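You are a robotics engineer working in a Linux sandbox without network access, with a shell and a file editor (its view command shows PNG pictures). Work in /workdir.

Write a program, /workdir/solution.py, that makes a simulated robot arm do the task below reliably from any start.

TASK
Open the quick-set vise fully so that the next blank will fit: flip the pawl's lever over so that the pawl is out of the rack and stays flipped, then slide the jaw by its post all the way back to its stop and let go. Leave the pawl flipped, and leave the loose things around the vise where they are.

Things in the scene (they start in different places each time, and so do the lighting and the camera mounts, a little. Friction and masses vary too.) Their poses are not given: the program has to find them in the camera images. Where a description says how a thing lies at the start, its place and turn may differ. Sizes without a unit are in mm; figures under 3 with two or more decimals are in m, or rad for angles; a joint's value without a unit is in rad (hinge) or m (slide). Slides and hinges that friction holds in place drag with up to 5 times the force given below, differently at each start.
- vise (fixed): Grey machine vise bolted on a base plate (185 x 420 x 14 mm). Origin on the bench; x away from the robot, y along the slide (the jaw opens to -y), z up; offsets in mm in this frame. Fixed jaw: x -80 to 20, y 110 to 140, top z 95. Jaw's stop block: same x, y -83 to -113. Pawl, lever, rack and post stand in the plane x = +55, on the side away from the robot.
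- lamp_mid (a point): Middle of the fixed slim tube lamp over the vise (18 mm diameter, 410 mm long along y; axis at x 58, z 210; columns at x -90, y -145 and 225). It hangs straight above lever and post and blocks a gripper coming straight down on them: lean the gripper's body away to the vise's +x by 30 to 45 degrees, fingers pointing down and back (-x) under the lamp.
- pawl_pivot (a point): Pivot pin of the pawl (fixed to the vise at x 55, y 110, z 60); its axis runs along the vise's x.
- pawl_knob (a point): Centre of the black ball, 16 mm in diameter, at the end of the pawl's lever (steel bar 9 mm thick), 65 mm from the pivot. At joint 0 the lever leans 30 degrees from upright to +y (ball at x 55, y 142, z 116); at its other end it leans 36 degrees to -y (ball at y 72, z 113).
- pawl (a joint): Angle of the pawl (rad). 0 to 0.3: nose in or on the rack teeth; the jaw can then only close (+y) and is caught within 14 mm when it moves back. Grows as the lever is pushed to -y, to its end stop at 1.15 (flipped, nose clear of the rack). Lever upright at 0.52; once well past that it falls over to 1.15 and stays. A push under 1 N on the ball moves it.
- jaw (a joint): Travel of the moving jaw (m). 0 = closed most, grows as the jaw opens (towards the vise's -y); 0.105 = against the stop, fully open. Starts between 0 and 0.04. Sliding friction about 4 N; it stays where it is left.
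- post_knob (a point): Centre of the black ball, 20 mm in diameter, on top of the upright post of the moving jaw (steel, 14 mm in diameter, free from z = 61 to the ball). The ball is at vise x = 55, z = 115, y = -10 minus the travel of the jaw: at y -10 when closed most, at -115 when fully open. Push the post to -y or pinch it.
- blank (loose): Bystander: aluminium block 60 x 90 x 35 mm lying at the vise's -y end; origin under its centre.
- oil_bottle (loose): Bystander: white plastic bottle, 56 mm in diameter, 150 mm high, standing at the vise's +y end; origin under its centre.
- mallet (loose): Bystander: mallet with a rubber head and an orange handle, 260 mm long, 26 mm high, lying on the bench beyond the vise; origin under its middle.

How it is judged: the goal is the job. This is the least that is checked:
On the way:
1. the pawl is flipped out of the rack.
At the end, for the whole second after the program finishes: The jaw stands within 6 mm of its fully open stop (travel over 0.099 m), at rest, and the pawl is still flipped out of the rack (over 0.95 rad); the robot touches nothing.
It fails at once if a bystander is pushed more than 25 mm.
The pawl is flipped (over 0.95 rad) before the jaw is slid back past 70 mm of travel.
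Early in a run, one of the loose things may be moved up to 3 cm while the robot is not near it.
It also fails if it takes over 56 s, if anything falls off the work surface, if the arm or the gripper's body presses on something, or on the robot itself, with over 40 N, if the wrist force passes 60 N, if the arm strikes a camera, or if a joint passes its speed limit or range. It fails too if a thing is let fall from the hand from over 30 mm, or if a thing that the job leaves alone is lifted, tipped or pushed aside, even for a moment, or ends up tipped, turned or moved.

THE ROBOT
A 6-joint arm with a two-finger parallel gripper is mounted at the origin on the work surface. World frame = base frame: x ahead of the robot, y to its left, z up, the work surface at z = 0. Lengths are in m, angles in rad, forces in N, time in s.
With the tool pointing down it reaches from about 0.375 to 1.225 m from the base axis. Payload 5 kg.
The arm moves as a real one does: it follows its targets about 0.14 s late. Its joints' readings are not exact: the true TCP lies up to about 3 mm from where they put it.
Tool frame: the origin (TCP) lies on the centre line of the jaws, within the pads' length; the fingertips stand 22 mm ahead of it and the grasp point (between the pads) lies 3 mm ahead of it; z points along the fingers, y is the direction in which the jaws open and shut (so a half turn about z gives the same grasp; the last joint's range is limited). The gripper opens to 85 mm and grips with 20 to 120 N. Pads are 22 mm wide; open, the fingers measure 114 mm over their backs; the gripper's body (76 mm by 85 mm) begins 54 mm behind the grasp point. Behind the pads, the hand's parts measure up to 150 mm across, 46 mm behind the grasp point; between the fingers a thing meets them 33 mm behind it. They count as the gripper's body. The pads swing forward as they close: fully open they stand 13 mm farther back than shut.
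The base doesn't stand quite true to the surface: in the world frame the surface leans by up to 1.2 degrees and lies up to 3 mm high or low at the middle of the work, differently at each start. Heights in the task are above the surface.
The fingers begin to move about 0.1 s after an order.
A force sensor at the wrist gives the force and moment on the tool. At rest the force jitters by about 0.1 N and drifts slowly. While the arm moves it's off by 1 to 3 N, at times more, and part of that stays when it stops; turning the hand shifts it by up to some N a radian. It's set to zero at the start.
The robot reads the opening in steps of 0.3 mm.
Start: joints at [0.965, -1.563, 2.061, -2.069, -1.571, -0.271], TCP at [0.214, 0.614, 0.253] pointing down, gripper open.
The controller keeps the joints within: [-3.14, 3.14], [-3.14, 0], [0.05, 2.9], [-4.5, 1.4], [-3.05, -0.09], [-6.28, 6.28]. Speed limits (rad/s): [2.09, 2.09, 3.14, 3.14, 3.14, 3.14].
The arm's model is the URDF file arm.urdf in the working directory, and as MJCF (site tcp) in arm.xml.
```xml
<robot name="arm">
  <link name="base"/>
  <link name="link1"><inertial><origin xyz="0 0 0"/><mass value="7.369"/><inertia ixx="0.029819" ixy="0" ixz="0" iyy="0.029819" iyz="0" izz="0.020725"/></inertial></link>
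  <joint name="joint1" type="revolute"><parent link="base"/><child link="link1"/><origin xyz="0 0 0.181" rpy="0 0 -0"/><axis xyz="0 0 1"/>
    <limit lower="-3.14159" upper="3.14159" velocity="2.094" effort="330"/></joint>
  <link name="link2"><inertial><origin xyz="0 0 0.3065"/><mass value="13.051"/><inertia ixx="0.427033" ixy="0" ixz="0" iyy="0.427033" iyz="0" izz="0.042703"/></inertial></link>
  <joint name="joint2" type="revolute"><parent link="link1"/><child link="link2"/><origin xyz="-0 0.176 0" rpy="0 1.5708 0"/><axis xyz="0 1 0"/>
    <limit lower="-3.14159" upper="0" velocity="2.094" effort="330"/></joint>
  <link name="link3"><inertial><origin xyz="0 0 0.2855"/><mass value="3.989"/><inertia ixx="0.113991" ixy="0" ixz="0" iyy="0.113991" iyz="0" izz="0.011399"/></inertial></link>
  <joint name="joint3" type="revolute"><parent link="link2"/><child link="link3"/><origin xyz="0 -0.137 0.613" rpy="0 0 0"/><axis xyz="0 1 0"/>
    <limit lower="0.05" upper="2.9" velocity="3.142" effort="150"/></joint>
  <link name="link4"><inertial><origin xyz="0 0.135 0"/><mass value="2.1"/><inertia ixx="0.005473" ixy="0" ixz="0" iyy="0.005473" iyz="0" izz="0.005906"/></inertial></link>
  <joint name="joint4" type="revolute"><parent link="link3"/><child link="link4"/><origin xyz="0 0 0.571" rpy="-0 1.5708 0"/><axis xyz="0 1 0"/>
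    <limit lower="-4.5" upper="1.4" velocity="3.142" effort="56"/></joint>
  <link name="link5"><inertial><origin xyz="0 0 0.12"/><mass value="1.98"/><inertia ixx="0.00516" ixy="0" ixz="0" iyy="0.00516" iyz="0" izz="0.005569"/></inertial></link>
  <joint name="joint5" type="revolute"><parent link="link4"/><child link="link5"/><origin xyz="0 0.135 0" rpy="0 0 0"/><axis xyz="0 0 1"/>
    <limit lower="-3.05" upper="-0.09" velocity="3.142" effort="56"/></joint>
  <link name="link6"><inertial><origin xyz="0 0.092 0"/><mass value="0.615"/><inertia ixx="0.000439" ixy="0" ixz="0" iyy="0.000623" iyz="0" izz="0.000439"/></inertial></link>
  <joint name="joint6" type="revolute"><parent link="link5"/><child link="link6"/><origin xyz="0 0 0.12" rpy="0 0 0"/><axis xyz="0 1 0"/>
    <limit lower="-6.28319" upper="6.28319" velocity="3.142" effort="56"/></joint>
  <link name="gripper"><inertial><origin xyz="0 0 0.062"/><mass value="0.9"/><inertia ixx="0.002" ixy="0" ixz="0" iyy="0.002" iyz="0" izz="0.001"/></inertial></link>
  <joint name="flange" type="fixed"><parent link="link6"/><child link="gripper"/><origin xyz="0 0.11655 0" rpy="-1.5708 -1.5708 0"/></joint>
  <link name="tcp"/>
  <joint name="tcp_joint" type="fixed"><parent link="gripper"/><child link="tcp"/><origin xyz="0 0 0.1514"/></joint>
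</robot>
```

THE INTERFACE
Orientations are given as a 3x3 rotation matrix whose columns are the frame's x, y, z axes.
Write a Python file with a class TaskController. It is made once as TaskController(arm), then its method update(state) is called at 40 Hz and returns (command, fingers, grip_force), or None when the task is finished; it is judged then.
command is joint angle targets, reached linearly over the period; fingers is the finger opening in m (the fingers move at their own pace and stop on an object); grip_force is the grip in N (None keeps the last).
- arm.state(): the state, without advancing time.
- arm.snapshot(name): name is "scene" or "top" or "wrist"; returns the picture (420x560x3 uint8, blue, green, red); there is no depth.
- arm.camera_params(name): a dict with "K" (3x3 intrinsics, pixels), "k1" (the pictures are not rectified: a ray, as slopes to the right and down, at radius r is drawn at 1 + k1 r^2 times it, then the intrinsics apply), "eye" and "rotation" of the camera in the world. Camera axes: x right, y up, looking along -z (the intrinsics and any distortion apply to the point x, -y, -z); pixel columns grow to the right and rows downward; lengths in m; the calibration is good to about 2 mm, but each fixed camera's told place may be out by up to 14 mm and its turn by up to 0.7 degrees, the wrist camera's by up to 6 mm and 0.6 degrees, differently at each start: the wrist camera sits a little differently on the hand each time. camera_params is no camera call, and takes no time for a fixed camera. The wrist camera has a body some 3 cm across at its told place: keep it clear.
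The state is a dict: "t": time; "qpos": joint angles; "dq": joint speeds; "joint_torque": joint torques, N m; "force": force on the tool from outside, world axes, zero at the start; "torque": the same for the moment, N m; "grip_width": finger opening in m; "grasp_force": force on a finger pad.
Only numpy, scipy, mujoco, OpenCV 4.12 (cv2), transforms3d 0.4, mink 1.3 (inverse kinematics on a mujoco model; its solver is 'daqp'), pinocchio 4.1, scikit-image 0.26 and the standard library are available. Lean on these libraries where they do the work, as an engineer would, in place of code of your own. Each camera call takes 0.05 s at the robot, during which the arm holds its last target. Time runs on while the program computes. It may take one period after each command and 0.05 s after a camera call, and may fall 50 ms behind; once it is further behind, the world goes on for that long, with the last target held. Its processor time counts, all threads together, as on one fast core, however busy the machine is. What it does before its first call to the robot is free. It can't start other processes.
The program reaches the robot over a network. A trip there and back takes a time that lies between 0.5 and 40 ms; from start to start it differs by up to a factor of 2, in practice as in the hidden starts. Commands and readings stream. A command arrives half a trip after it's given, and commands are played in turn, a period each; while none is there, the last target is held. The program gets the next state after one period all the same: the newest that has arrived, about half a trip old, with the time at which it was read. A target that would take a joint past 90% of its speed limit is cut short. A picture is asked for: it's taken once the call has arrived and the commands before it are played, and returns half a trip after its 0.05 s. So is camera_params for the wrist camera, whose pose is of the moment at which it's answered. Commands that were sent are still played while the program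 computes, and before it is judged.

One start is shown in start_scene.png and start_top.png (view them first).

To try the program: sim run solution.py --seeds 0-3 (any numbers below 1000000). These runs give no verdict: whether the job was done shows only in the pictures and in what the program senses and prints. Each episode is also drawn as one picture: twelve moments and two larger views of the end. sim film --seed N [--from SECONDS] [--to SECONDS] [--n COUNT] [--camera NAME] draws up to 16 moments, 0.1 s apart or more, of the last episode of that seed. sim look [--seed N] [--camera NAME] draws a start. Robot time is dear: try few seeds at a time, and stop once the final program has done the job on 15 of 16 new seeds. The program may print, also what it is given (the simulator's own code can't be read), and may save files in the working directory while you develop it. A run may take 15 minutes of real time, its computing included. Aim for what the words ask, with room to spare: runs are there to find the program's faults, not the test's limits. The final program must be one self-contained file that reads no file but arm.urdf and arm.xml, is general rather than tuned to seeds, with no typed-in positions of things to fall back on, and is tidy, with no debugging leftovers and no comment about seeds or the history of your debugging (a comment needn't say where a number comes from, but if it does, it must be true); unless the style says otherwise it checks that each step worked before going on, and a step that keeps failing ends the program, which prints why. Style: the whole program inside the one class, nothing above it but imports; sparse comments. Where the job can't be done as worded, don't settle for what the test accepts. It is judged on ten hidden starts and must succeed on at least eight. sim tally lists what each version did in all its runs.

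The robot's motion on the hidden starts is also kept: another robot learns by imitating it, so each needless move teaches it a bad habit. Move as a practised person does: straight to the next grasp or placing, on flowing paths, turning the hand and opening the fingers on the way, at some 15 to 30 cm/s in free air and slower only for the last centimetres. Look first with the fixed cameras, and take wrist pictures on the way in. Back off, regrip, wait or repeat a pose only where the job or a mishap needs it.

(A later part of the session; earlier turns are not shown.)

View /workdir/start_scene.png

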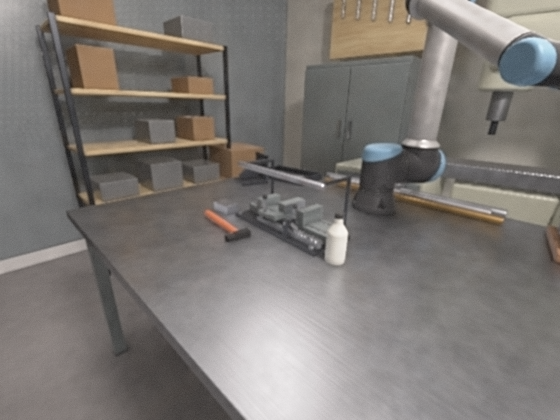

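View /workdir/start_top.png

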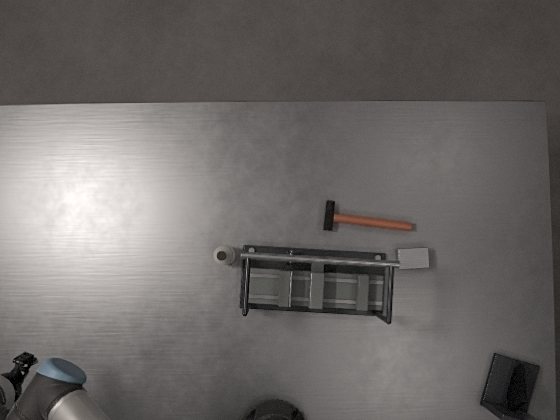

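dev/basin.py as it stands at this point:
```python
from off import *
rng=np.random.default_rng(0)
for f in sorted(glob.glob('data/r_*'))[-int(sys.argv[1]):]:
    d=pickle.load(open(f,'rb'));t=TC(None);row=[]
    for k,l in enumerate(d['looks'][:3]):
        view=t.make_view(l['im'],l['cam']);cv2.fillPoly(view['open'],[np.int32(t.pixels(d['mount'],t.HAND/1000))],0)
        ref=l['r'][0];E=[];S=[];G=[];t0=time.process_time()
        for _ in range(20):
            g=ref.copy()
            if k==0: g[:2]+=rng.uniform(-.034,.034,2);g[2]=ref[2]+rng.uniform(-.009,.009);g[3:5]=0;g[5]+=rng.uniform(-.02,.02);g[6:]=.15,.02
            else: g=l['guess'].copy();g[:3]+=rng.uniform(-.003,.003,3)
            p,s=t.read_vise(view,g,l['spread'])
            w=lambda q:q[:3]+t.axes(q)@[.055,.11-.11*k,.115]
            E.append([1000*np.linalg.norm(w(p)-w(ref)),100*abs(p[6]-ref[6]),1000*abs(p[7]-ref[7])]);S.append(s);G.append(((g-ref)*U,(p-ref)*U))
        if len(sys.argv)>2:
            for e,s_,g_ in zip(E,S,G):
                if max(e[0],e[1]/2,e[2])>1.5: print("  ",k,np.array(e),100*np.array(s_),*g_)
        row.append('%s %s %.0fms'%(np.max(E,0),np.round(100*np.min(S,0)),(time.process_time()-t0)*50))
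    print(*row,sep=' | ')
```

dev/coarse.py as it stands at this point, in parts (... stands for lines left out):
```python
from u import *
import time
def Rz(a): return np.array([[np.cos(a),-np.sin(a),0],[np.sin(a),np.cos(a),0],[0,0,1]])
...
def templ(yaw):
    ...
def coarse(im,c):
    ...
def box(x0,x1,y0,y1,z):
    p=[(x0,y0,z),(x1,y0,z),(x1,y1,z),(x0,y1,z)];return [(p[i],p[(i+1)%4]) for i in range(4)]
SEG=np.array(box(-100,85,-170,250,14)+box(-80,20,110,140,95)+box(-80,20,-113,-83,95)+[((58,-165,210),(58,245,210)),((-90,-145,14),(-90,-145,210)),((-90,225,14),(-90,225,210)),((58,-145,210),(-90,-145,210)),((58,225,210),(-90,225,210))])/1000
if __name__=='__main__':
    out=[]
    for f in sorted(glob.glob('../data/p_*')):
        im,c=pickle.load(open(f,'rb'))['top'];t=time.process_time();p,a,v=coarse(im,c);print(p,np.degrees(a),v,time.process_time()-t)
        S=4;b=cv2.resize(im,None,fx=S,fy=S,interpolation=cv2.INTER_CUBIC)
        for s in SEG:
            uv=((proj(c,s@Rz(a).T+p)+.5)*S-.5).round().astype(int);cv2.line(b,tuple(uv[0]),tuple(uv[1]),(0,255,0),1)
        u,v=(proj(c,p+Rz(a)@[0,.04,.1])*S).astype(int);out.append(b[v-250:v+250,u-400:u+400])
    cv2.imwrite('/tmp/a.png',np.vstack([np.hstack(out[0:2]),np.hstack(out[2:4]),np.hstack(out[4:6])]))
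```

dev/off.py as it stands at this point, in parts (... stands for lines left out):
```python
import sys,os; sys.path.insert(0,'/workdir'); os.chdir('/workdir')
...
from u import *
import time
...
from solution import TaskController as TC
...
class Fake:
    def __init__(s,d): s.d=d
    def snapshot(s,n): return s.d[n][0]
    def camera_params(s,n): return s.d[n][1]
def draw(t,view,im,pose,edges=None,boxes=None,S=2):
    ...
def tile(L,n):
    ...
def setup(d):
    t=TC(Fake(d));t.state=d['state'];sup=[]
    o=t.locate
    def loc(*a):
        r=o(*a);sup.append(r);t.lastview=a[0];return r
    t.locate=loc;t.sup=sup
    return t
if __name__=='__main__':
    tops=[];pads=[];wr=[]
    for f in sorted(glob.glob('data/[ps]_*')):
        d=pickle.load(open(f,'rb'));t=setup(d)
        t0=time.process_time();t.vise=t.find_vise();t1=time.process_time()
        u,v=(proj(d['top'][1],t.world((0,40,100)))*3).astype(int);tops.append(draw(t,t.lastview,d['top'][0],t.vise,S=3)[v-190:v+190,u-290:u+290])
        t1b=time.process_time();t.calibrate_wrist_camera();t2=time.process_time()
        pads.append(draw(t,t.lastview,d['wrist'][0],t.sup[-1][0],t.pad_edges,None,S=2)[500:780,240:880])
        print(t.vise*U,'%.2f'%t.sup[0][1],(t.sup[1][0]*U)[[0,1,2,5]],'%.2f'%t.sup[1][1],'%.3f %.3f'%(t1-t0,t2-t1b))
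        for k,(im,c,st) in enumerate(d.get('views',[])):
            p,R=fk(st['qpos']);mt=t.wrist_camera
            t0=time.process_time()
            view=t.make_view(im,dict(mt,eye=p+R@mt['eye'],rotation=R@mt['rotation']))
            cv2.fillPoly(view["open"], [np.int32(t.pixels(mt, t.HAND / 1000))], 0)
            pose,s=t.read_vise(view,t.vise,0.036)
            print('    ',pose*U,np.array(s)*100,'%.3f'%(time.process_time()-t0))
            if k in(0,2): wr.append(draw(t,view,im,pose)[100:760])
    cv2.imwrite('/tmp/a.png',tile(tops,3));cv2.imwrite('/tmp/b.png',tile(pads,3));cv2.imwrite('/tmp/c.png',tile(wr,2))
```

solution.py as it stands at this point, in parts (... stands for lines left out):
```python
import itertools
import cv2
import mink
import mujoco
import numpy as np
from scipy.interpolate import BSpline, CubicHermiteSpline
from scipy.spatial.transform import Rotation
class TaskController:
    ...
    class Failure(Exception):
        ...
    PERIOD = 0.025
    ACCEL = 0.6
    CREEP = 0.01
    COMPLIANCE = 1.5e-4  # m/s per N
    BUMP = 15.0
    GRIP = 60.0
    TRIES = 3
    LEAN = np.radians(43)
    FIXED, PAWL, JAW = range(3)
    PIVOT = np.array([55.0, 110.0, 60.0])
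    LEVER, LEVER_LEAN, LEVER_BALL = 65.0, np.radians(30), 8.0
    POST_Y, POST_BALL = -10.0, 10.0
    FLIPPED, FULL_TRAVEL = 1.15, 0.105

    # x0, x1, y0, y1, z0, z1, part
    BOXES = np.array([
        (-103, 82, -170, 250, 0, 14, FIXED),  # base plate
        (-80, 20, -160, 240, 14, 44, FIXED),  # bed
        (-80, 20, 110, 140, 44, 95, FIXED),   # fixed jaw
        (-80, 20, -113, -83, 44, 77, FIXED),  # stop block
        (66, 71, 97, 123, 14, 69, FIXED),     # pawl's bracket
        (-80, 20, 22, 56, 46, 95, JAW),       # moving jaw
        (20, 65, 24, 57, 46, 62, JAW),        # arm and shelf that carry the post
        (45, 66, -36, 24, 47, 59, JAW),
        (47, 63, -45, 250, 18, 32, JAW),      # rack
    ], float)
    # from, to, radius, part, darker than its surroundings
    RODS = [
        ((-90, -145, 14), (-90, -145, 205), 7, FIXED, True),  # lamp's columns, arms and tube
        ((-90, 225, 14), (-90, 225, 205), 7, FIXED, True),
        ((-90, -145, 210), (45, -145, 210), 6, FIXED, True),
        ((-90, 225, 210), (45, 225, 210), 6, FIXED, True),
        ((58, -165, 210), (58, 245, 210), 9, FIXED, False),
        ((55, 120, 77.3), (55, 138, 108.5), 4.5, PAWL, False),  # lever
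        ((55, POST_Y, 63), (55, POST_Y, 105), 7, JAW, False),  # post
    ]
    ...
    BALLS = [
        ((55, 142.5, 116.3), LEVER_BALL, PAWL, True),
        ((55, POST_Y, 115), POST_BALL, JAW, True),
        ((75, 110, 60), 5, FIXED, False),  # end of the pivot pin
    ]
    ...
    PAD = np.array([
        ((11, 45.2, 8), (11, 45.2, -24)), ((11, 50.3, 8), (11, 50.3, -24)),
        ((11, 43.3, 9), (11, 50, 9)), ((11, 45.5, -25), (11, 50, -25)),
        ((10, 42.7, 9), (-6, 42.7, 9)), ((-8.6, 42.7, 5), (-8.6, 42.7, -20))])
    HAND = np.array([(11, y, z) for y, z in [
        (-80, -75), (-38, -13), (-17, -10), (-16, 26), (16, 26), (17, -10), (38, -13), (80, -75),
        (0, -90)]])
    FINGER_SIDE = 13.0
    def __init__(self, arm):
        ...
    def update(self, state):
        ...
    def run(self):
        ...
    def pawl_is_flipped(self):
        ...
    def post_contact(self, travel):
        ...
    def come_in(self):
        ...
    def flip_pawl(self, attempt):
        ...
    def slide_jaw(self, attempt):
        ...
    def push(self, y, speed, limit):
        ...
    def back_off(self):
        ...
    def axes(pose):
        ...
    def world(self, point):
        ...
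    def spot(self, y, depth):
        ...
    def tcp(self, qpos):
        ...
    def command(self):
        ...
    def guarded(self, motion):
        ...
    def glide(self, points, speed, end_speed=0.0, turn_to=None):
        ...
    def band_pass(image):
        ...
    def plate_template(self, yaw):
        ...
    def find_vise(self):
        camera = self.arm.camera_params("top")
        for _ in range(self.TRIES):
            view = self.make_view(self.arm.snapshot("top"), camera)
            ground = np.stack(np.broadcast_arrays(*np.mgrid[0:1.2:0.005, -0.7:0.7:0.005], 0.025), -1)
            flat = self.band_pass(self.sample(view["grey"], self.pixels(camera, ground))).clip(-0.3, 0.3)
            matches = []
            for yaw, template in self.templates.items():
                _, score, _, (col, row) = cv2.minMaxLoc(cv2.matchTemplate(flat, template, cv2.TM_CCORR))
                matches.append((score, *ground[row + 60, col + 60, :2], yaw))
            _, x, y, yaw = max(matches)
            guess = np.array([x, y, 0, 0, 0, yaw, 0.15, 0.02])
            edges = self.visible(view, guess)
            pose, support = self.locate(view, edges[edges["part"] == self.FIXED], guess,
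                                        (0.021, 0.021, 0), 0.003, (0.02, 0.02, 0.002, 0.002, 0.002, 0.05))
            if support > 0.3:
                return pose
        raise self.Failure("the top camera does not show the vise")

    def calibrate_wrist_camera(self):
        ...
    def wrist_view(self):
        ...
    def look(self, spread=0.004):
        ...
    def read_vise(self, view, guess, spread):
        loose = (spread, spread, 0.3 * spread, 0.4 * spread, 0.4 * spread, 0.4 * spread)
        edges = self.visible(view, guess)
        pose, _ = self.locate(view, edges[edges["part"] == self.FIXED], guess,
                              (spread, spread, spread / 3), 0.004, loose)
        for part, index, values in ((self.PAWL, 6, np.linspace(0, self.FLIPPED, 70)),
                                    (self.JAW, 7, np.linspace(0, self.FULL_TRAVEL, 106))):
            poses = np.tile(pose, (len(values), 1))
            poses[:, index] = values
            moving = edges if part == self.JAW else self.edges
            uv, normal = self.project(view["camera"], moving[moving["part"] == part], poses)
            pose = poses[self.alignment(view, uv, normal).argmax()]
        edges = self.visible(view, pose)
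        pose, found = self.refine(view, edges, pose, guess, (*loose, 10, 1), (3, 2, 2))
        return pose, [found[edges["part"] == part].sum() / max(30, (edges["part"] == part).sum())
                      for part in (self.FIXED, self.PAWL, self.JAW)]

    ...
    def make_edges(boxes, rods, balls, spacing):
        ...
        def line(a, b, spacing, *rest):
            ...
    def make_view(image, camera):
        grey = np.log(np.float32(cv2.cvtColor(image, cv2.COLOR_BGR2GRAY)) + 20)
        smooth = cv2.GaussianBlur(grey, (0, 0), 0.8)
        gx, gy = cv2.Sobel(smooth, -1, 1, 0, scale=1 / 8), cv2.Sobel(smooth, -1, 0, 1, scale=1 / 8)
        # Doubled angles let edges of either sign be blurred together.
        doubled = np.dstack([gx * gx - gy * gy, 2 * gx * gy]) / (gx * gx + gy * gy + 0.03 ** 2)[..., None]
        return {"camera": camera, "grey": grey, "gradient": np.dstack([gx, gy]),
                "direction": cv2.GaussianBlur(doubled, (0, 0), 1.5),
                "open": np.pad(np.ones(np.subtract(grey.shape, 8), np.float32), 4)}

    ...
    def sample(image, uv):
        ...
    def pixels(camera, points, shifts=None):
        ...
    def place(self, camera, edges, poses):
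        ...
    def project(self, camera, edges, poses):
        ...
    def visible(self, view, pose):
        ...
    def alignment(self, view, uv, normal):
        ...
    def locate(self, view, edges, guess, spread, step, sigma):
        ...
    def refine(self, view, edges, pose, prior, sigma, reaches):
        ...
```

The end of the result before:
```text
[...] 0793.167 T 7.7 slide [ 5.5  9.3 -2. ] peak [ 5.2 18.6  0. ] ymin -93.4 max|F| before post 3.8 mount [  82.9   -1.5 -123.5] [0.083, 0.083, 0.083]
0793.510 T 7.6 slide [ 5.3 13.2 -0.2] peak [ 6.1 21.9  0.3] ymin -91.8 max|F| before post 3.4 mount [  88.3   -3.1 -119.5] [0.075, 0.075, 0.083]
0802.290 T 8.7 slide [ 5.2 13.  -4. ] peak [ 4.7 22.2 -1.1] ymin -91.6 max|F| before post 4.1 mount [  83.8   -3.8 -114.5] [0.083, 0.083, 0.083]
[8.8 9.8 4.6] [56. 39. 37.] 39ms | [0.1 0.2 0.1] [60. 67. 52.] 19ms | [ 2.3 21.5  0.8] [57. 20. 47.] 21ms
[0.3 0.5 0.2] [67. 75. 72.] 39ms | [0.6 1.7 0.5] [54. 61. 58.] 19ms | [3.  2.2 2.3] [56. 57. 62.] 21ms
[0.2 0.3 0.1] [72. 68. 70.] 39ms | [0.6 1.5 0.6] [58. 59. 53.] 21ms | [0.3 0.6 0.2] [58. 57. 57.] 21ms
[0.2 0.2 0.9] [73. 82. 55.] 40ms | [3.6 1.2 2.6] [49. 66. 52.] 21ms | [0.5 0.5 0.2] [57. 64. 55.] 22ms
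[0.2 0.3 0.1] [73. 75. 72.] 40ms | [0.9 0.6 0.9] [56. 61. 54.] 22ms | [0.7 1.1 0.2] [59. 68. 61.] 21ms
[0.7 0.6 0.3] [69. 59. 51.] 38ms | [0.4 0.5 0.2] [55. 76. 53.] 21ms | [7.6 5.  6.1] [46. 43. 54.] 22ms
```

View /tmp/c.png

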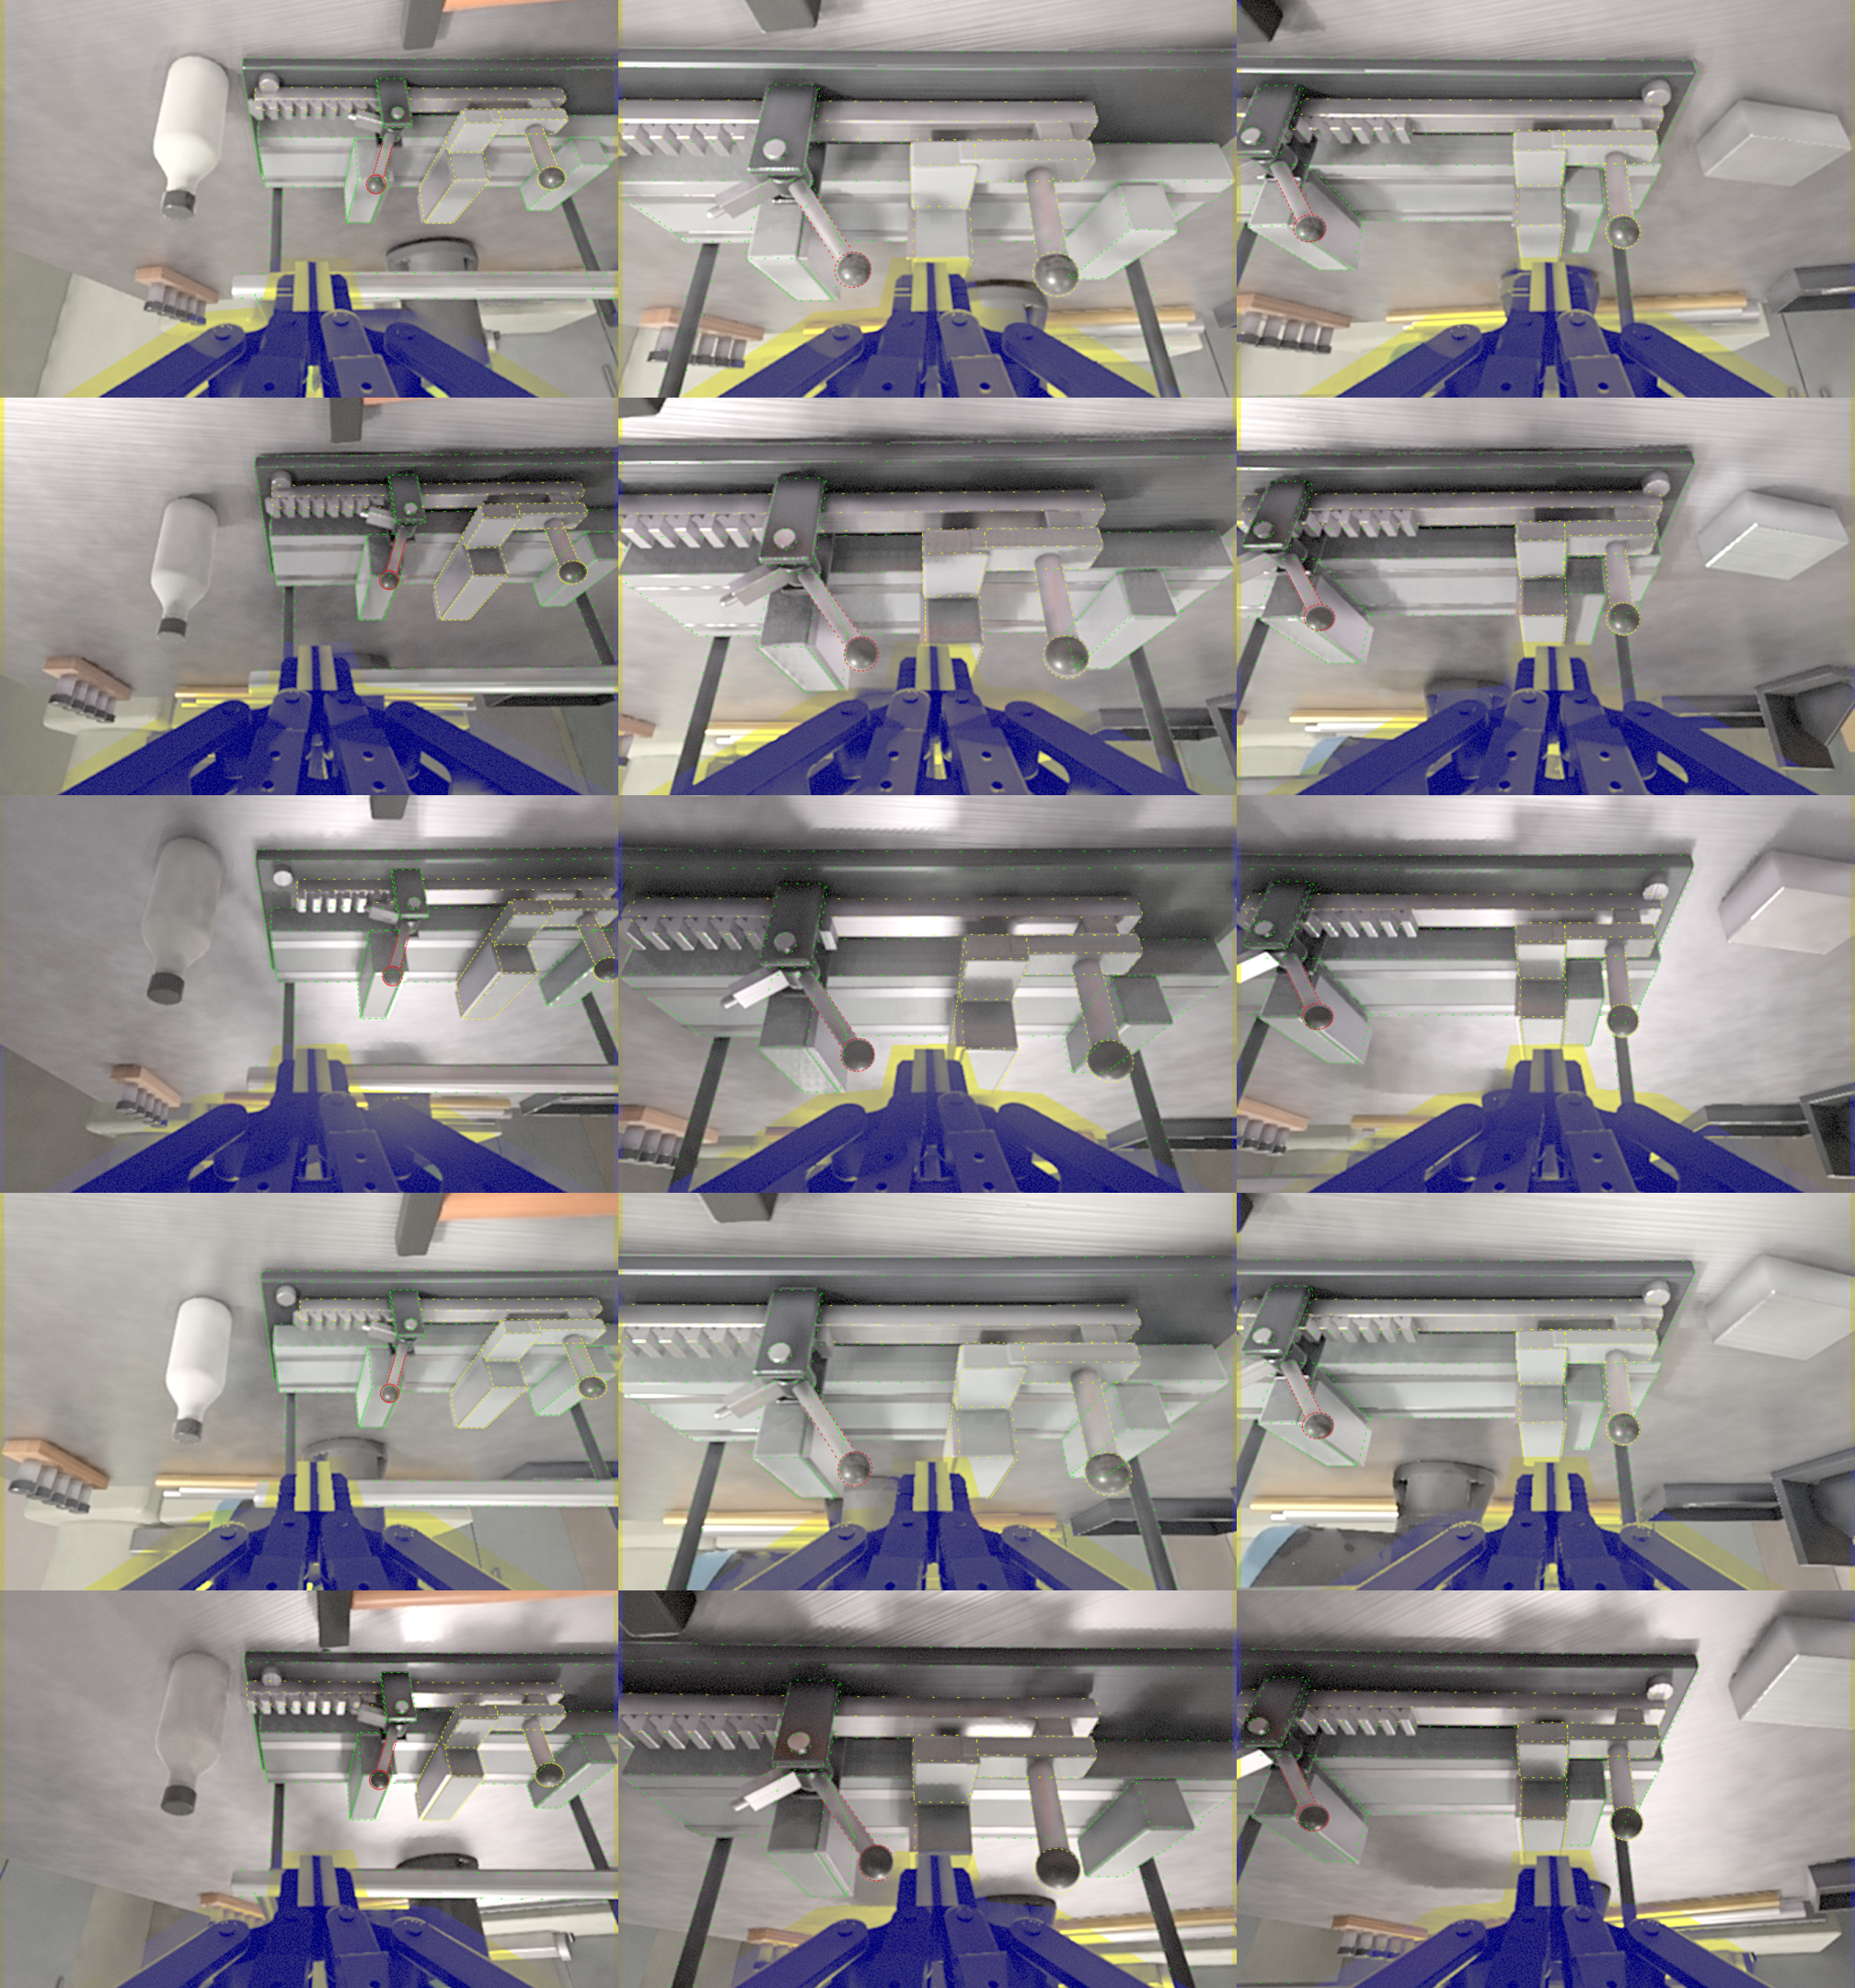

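```bash
cd /workdir/dev; cat > dims.py <<'E'
from off import *
t=TC(None);V=[]
for f in sorted(glob.glob('data/r_*')):
    d=pickle.load(open(f,'rb'))
    for l in d['looks'][:3]:
        view=t.make_view(l['im'],l['cam']);cv2.fillPoly(view['open'],[np.int32(t.pixels(d['mount'],t.HAND/1000))],0)
        g=view['gradient'];n2=(g**2).sum(-1)
        view['direction']=np.dstack([g[...,0]**2-g[...,1]**2,2*g[...,0]*g[...,1]])/(np.sqrt(n2)*(np.sqrt(n2)+.06)+1e-9)[...,None]
        V.append([view,l['r'][0]])
t.BOXES=np.vstack([t.BOXES,[(-80,20,106,110,50,95,0),(-8,4,-160,240,44,45,0),(-64,-52,-160,240,44,45,0)]])
def score(edges,k=None):
    t.edges=edges;s=0
    for view,pose in V:
        e=t.visible(view,pose)
        if len(e):uv,n=t.project(view['camera'],e,pose[None]);s+=t.alignment(view,uv,n)[0]*len(e)/len(edges)
    return s/len(V)
for it in range(2):
    for i in range(len(t.BOXES)):
        for j in range(6):
            R=np.arange(-3,3.1,.5) if i<10 or j>1 or it else np.arange(-10,10.1,1);S=[]
            for dlt in R:
                b=t.BOXES[i:i+1].copy();b[0,j]+=dlt
                if b[0,j|1]<=b[0,j&6]: S.append(-1);continue
                B=t.BOXES;t.BOXES=B.copy();t.BOXES[i]=b[0]
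                e=t.make_edges(b,[],[],4.);e=e[np.abs(e['point'][:,j//2]-b[0,j])<1e-6]
                S.append(score(e));t.BOXES=B
            k=int(np.argmax(S));print(it,i,j,t.BOXES[i,j],'->',t.BOXES[i,j]+R[k],'%.3f -> %.3f'%(S[len(R)//2],S[k])) if abs(R[k])>.4 else 0
            if i>=9 and j<4 and it==0: t.BOXES[i,j]+=R[k]
    break
for nm,L in (('rod',t.RODS),('ball',t.BALLS)):
    for i,r in enumerate(L):
        k=2 if nm=='rod' else 1;R=np.arange(-2,2.1,.25);S=[]
        for dlt in R:
            q=list(r);q[k]+=dlt;S.append(score(t.make_edges([],[q] if k==2 else [],[q] if k==1 else [],4.)))
        print(nm,i,r[k],r[k]+R[np.argmax(S)],'%.3f -> %.3f'%(S[8],max(S)))
E
python3 dims.py
```

```text
0 0 0 -103.0 -> -106.0 -0.001 -> -0.000
0 0 2 -170.0 -> -168.5 0.033 -> 0.048
0 1 0 -80.0 -> -80.5 0.076 -> 0.077
0 1 1 20.0 -> 19.5 0.216 -> 0.219
0 1 2 -160.0 -> -159.0 0.056 -> 0.064
0 1 3 240.0 -> 241.0 0.088 -> 0.108
0 1 5 44.0 -> 45.0 0.219 -> 0.222
0 2 0 -80.0 -> -79.0 0.143 -> 0.145
0 2 1 20.0 -> 19.5 0.167 -> 0.171
0 2 2 110.0 -> 109.5 0.181 -> 0.187
0 2 3 140.0 -> 138.5 0.159 -> 0.204
0 2 4 44.0 -> 46.5 0.042 -> 0.056
0 3 0 -80.0 -> -80.5 0.129 -> 0.129
0 3 3 -83.0 -> -84.0 0.166 -> 0.182
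0 3 4 44.0 -> 45.0 0.085 -> 0.087
0 4 0 66.0 -> 68.0 0.077 -> 0.178
0 4 1 71.0 -> 71.5 0.323 -> 0.326
0 4 2 97.0 -> 98.5 0.132 -> 0.234
0 4 5 69.0 -> 67.5 0.382 -> 0.463
0 5 0 -80.0 -> -83.0 0.043 -> 0.046
0 5 1 20.0 -> 17.0 0.140 -> 0.174
0 5 2 22.0 -> 23.5 0.125 -> 0.149
0 5 3 56.0 -> 57.5 0.109 -> 0.123
0 5 4 46.0 -> 47.5 0.028 -> 0.032
0 5 5 95.0 -> 94.0 0.254 -> 0.264
0 6 1 65.0 -> 63.5 0.315 -> 0.439
0 6 2 24.0 -> 23.0 0.090 -> 0.160
0 6 4 46.0 -> 47.0 0.180 -> 0.215
0 6 5 62.0 -> 63.0 0.392 -> 0.471
0 7 0 45.0 -> 43.0 0.103 -> 0.148
0 7 2 -36.0 -> -36.5 0.244 -> 0.278
0 7 3 24.0 -> 21.5 -0.041 -> 0.025
0 7 5 59.0 -> 59.5 0.324 -> 0.364
0 8 0 47.0 -> 46.0 0.058 -> 0.063
0 8 1 63.0 -> 63.5 0.431 -> 0.434
0 8 3 250.0 -> 250.5 0.055 -> 0.058
0 9 0 -80.0 -> -83.0 0.065 -> 0.094
0 9 1 20.0 -> 19.0 0.184 -> 0.192
0 9 2 106.0 -> 105.0 0.191 -> 0.209
0 9 4 50.0 -> 53.0 0.047 -> 0.069
0 9 5 95.0 -> 94.5 0.345 -> 0.346
0 10 1 4.0 -> 5.0 0.191 -> 0.194
0 10 2 -160.0 -> -160.5 0.046 -> 0.047
0 10 3 240.0 -> 241.0 0.186 -> 0.217
0 10 4 44.0 -> 44.5 0.096 -> 0.103
0 11 0 -64.0 -> -68.0 0.053 -> 0.089
0 11 1 -52.0 -> -56.0 0.103 -> 0.165
0 11 2 -160.0 -> -160.5 0.036 -> 0.043
0 11 3 240.0 -> 242.0 -0.011 -> 0.080
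0 11 4 44.0 -> 44.5 0.082 -> 0.084
rod 0 7 6.25 0.254 -> 0.282
rod 1 7 6.25 0.314 -> 0.334
rod 2 6 8.0 0.000 -> 0.000
rod 3 6 6.0 -0.000 -> -0.000
rod 4 9 9.25 0.100 -> 0.101
rod 5 4.5 4.5 0.506 -> 0.506
rod 6 7 6.75 0.355 -> 0.377
ball 0 8.0 7.5 0.464 -> 0.531
ball 1 10.0 9.5 0.521 -> 0.564
ball 2 5 5.25 0.555 -> 0.557
```

```bash
cd /workdir; python3 - <<'E'
s=open('solution.py').read()
def rep(a,b):
    global s
    assert s.count(a)==1,a
    s=s.replace(a,b)
a=s.index("        (-103, 82,");b=s.index("    ], float)")
s=s[:a]+'''        (-103, 82, -170, 250, 0, 14, FIXED),    # base plate
        (-80, 20, -160, 240, 14, 44.5, FIXED),  # bed
        (-80, 20, 110, 140, 45, 95, FIXED),     # fixed jaw and its face
        (-80, 19, 105.5, 110, 52, 94.5, FIXED),
        (-80, 20, -113, -83, 45, 77, FIXED),    # stop block
        (68, 71.5, 98, 122.5, 14, 68, FIXED),   # pawl's bracket
        (-80, 18, 23, 57, 47, 94.5, JAW),       # moving jaw
        (18, 64, 23, 57, 47, 63, JAW),          # arm and shelf that carry the post
        (44, 66, -36.5, 23, 47, 59.5, JAW),
        (46.5, 63.5, -45, 250, 18, 32, JAW),    # rack
'''+s[b:]
rep("(-90, -145, 205), 7,","(-90, -145, 205), 6.5,");rep("(-90, 225, 205), 7,","(-90, 225, 205), 6.5,")
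rep('''        grey = np.log(np.float32(cv2.cvtColor(image, cv2.COLOR_BGR2GRAY)) + 20)
        smooth = cv2.GaussianBlur(grey, (0, 0), 0.8)
        gx, gy = cv2.Sobel(smooth, -1, 1, 0, scale=1 / 8), cv2.Sobel(smooth, -1, 0, 1, scale=1 / 8)
''','''        grey = np.float32(cv2.cvtColor(image, cv2.COLOR_BGR2GRAY)) + 20
        smooth, level = cv2.GaussianBlur(grey, (0, 0), 0.8), 8 * cv2.blur(grey, (11, 11))
        gx, gy = cv2.Sobel(smooth, -1, 1, 0) / level, cv2.Sobel(smooth, -1, 0, 1) / level
''')
rep('self.sample(view["grey"], self.pixels(camera, ground))).clip(-0.3, 0.3)','np.log(self.sample(view["grey"], self.pixels(camera, ground)) + 1)).clip(-0.3, 0.3)')
rep('''        pose, _ = self.locate(view, edges[edges["part"] == self.FIXED], guess,
                              (spread, spread, spread / 3), 0.004, loose)
''','''        lengthwise = (edges["part"] == self.JAW) & (edges["tangent"][:, 1] == 1) & (edges["radius"] == 0)
        pose, _ = self.locate(view, edges[(edges["part"] == self.FIXED) | lengthwise], guess,
                              (spread, spread, max(0.004, spread / 3)), 0.004, loose)
''')
open('solution.py','w').write(s)
E
cd dev; python3 - <<'E'
s=open('basin.py').read()
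s=s.replace("ref=l['r'][0];","ref=t.read_vise(view,l['r'][0],.004)[0];").replace("range(20)","range(40)")
open('basin.py','w').write(s)
E
python3 basin.py 6 v; python3 off.py | cut -c1-100
```

```text
[0.3 0.3 0.1] [67. 80. 71.] 88ms | [0.2 0.1 0.1] [68. 72. 66.] 49ms | [0.2 0.2 0.2] [59. 55. 62.] 47ms
[0.6 0.6 0.2] [67. 75. 73.] 88ms | [0.3 0.5 0.2] [62. 61. 70.] 46ms | [0.7 1.1 0.3] [61. 68. 76.] 49ms
[0.5 1.  0.3] [68. 73. 74.] 86ms | [0.4 0.2 0.3] [63. 59. 67.] 45ms | [0.3 0.3 0.2] [61. 64. 70.] 54ms
[0.5 0.8 0.2] [74. 77. 63.] 84ms | [0.7 0.2 0.3] [57. 68. 57.] 50ms | [1.2 1.4 0.5] [58. 64. 60.] 49ms
[0.4 0.5 0.1] [74. 75. 76.] 89ms | [0.6 0.3 0.4] [58. 59. 72.] 52ms | [0.4 0.6 0.1] [67. 68. 72.] 52ms
[0.2 0.3 0. ] [70. 64. 67.] 86ms | [0.2 0.3 0.1] [65. 78. 63.] 49ms | [0.4 0.3 0.1] [61. 61. 62.] 53ms
[461.5 -77.8   0.7   0.   -0.2   4.8  15.   20. ] 0.74 [-6.8  1.  -1.7  0.1] 0.87 0.088 0.022
[451.2 -15.2   0.6   0.1  -0.1 -11.6  15.   20. ] 0.72 [-1.7  0.5 -5.   0.1] 0.91 0.091 0.022
[588.7  58.6   0.2   0.    0.1   3.3  15.   20. ] 0.64 [-1.2  0.3  2.5 -0.2] 0.96 0.099 0.022
[551.5  11.8   2.4  -0.    0.    7.8  15.   20. ] 0.69 [-4.6 -3.8 -3.5 -0.2] 0.98 0.083 0.021
[551.5 -49.3   0.4  -0.    0.1   4.4  15.   20. ] 0.71 [1.8 1.6 0.5 0.1] 0.88 0.081 0.016
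[ 534.3 -142.8    1.4   -0.     0.1  -26.8   15.    20. ] 0.62 [-2.2  2.  -6.7 -0.2] 0.96 0.083 0.01
[451.2 -15.2   0.6   0.1  -0.1 -11.6  15.   20. ] 0.72 [-1.7  0.5 -5.   0.1] 0.91 0.085 0.022
     [447.4   0.8  -6.1   0.4  -0.5 -12.   18.8  11.3] [68.2 77.3 76.8] 0.052
     [447.4   0.3  -5.8   0.4  -0.1 -11.9  19.3  11.4] [67.5 63.9 66.9] 0.049
     [449.1   1.1  -6.    0.1  -0.2 -11.5  22.6  12.5] [63.7 68.2 73.8] 0.047
     [450.5   0.9  -6.5   0.8  -0.5 -12.1 106.6  10.9] [64.8 13.3 64.9] 0.051
[ 534.3 -142.8    1.4   -0.     0.1  -26.8   15.    20. ] 0.62 [-2.2  2.  -6.7 -0.2] 0.96 0.090 0.01
     [ 533.2 -129.7    3.7   -0.5    0.9  -27.3   18.5    1.6] [75.9 79.5 68.7] 0.046
     [ 534.4 -130.7    4.4   -0.5    0.9  -27.1   18.9    1. ] [63.6 96.7 65.6] 0.046
     [ 534.6 -130.1    2.5   -0.2    0.8  -27.3   19.8    2. ] [60.3 61.4 64.5] 0.048
     [ 534.9 -129.8    1.4   -0.2    1.   -27.1   99.4    2.2] [76.4  6.7 55.5] 0.046
[551.5  11.8   2.4  -0.    0.    7.8  15.   20. ] 0.69 [-4.6 -3.8 -3.5 -0.2] 0.98 0.086 0.020
     [556.4  -6.8   1.   -0.3   1.1   7.3  16.3   4.8] [66.8 79.5 72.5] 0.047
     [556.3  -7.2   0.6  -0.4   1.3   7.5  17.8   5.2] [57.1 77.3 65. ] 0.044
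     [558.3  -6.7   0.4  -0.2   1.    7.4  17.6   5. ] [68.6 75.  68.9] 0.046
     [560.7  -6.4   0.2  -0.    0.4   7.3  15.1   5. ] [65.5 30.  66.4] 0.043
```

```bash
cd /workdir; rm pics/look_*; mkdir -p data/looks; for s in $(seq 100 129); do for c in top wrist; do f=$(sim look --seed $s --camera $c | awk '{print $2}'); mv $f data/looks/${c}_$s.png; done; done; cd dev; cat > many.py <<'E'
from off import *
d0=pickle.load(open(sorted(glob.glob('data/p_*'))[2],'rb'));tops=[];M=[]
for s in range(100,130):
    d=dict(d0,top=(cv2.imread(f'data/looks/top_{s}.png'),d0['top'][1]),wrist=(cv2.imread(f'data/looks/wrist_{s}.png'),d0['wrist'][1]))
    t=setup(d);t.vise=t.find_vise()
    u,v=(proj(d['top'][1],t.world((0,40,100)))*2).astype(int);tops.append(draw(t,t.lastview,d['top'][0],t.vise,S=2)[v-130:v+130,u-190:u+190])
    t.calibrate_wrist_camera();M.append(t.sup[-1][0]*U)
    print(s,(t.vise*U)[[0,1,5]],'%.2f'%t.sup[0][1],M[-1][[0,1,2,5]],'%.2f'%t.sup[-1][1])
print(np.mean(M,0),np.std(M,0));cv2.imwrite('/tmp/a.png',tile(tops,5))
E
python3 many.py; cat > plot.py <<'E'
from off import *
out=[]
for f in sorted(glob.glob('data/r_*'))[-int(sys.argv[1]):]:
    d=pickle.load(open(f,'rb'));T=np.array([l[0]['t'] for l in d['log']]);P=np.array([fk(l[0]['qpos'])[0] for l in d['log']]);F=np.linalg.norm([l[0]['force'] for l in d['log']],axis=1)
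    V=np.r_[0,np.linalg.norm(np.diff(P,axis=0),axis=1)/np.maximum(np.diff(T),1e-3)]*100
    im=np.full((220,900,3),255,np.uint8);k=880/max(10,T[-1])
    for y in(0,10,20,30):cv2.line(im,(0,210-6*y),(900,210-6*y),(200,200,200));cv2.putText(im,str(y),(0,208-6*y),0,.4,(0,0,0))
    for x in range(int(T[-1])+1):cv2.line(im,(int(x*k),0),(int(x*k),220),(225,225,225))
    for Y,c in((V,(200,0,0)),(F,(0,0,220))):cv2.polylines(im,[np.int32(np.c_[T*k,210-6*Y])],False,c,1,cv2.LINE_AA)
    out.append(im)
cv2.imwrite('/tmp/b.png',tile(out,2))
E
python3 plot.py 6
```

View /tmp/a.png

View /tmp/b.png

```text
100 [495.6  75.8   9.9] 0.67 [-6.  -0.5 -3.3  0.3] 0.98
101 [561.2 -73.6 -20.7] 0.67 [-4.6  0.7 -4.5 -0.2] 0.98
102 [569.8 -74.   -7.1] 0.65 [-0.1 -0.6  3.   0.1] 0.96
103 [ 474.8 -126.6    0. ] 0.65 [-4.6  2.8 -2.5  0.2] 0.97
104 [559.2 -39.4  -8.6] 0.70 [-5.  -1.5 -4.   0.2] 0.98
105 [581.4  62.   15.3] 0.70 [-1.2  5.4 -3.1 -0.3] 0.88
106 [ 448.9 -154.9  -10.9] 0.72 [-1.7  0.9 -4.5 -0. ] 0.89
107 [488.4  81.9  20.5] 0.73 [-2.4  1.7 -0.3 -0.4] 0.98
108 [414.7  35.3 -21.2] 0.68 [-6.6 -0.5  0.5  0.3] 0.97
109 [526.9 -41.8  -8.6] 0.69 [-0.7  5.5 -3.2  0.4] 0.97
110 [619.3  40.4   6.3] 0.75 [-5.5  0.2 -5.7  0.1] 0.95
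111 [555.2 -79.1  24.8] 0.64 [-4.   1.3 -3.  -0.4] 0.89
112 [543.3  -4.8 -44.7] 0.76 [-1.2  3.6 -3.4  0. ] 0.88
113 [ 554.9 -187.3   19.9] 0.69 [ 3.   0.5 -2.5  0.2] 0.94
114 [544.1  -9.   11.1] 0.68 [-4.3  0.3  0.6  0.2] 0.82
115 [483.8 -40.8  27.3] 0.65 [-0.3 -0.2  3.8  0. ] 0.93
116 [544.3  90.5   7.2] 0.61 [ 2.5 -3.1 -0.9  0.5] 0.93
117 [ 585.6 -181.8  -14.9] 0.70 [-0.3  0.3  3.2  0.3] 0.94
118 [472.7  61.3 -13.9] 0.68 [-1.5 -2.  -0.2  0.3] 0.91
119 [560.7 -97.6 -13.3] 0.63 [-7.9  1.4 -5.6  0.4] 0.95
120 [ 450.9 -160.9   -7.7] 0.68 [-1.5 -2.8 -0.8  0.3] 0.97
121 [ 551.3 -101.4   14.9] 0.64 [ 1.5  3.8 -4.1 -0. ] 0.85
122 [579.3 -63.1 -12.5] 0.70 [-4.2  1.1  1.1  0.3] 0.90
123 [ 461.6 -162.3  -19.5] 0.68 [-3.1 -0.5 -4.5  0. ] 0.88
124 [638.  -40.3  -1.6] 0.74 [-6.1  0.6 -0.7 -0.3] 0.96
125 [ 500.8 -101.9  -41. ] 0.63 [-1.7  2.2 -3.1  0. ] 0.90
126 [440.8 154.   49.7] 0.77 [-3.6 -2.  -2.2 -0. ] 0.96
127 [ 522.  -124.3    9.2] 0.68 [-4.2 -1.5  0.  -0.2] 0.96
128 [664.2  83.3   8.7] 0.69 [ 2.   3.4 -2.2  0.3] 0.97
129 [ 418.3 -194.6   -1.1] 0.69 [-4.6 -2.4 -0.4  0.1] 0.99
[-2.6  0.6 -1.8 -0.   0.   0.1  0.   0. ] [2.8 2.2 2.5 0.  0.  0.2 0.  0. ]
```

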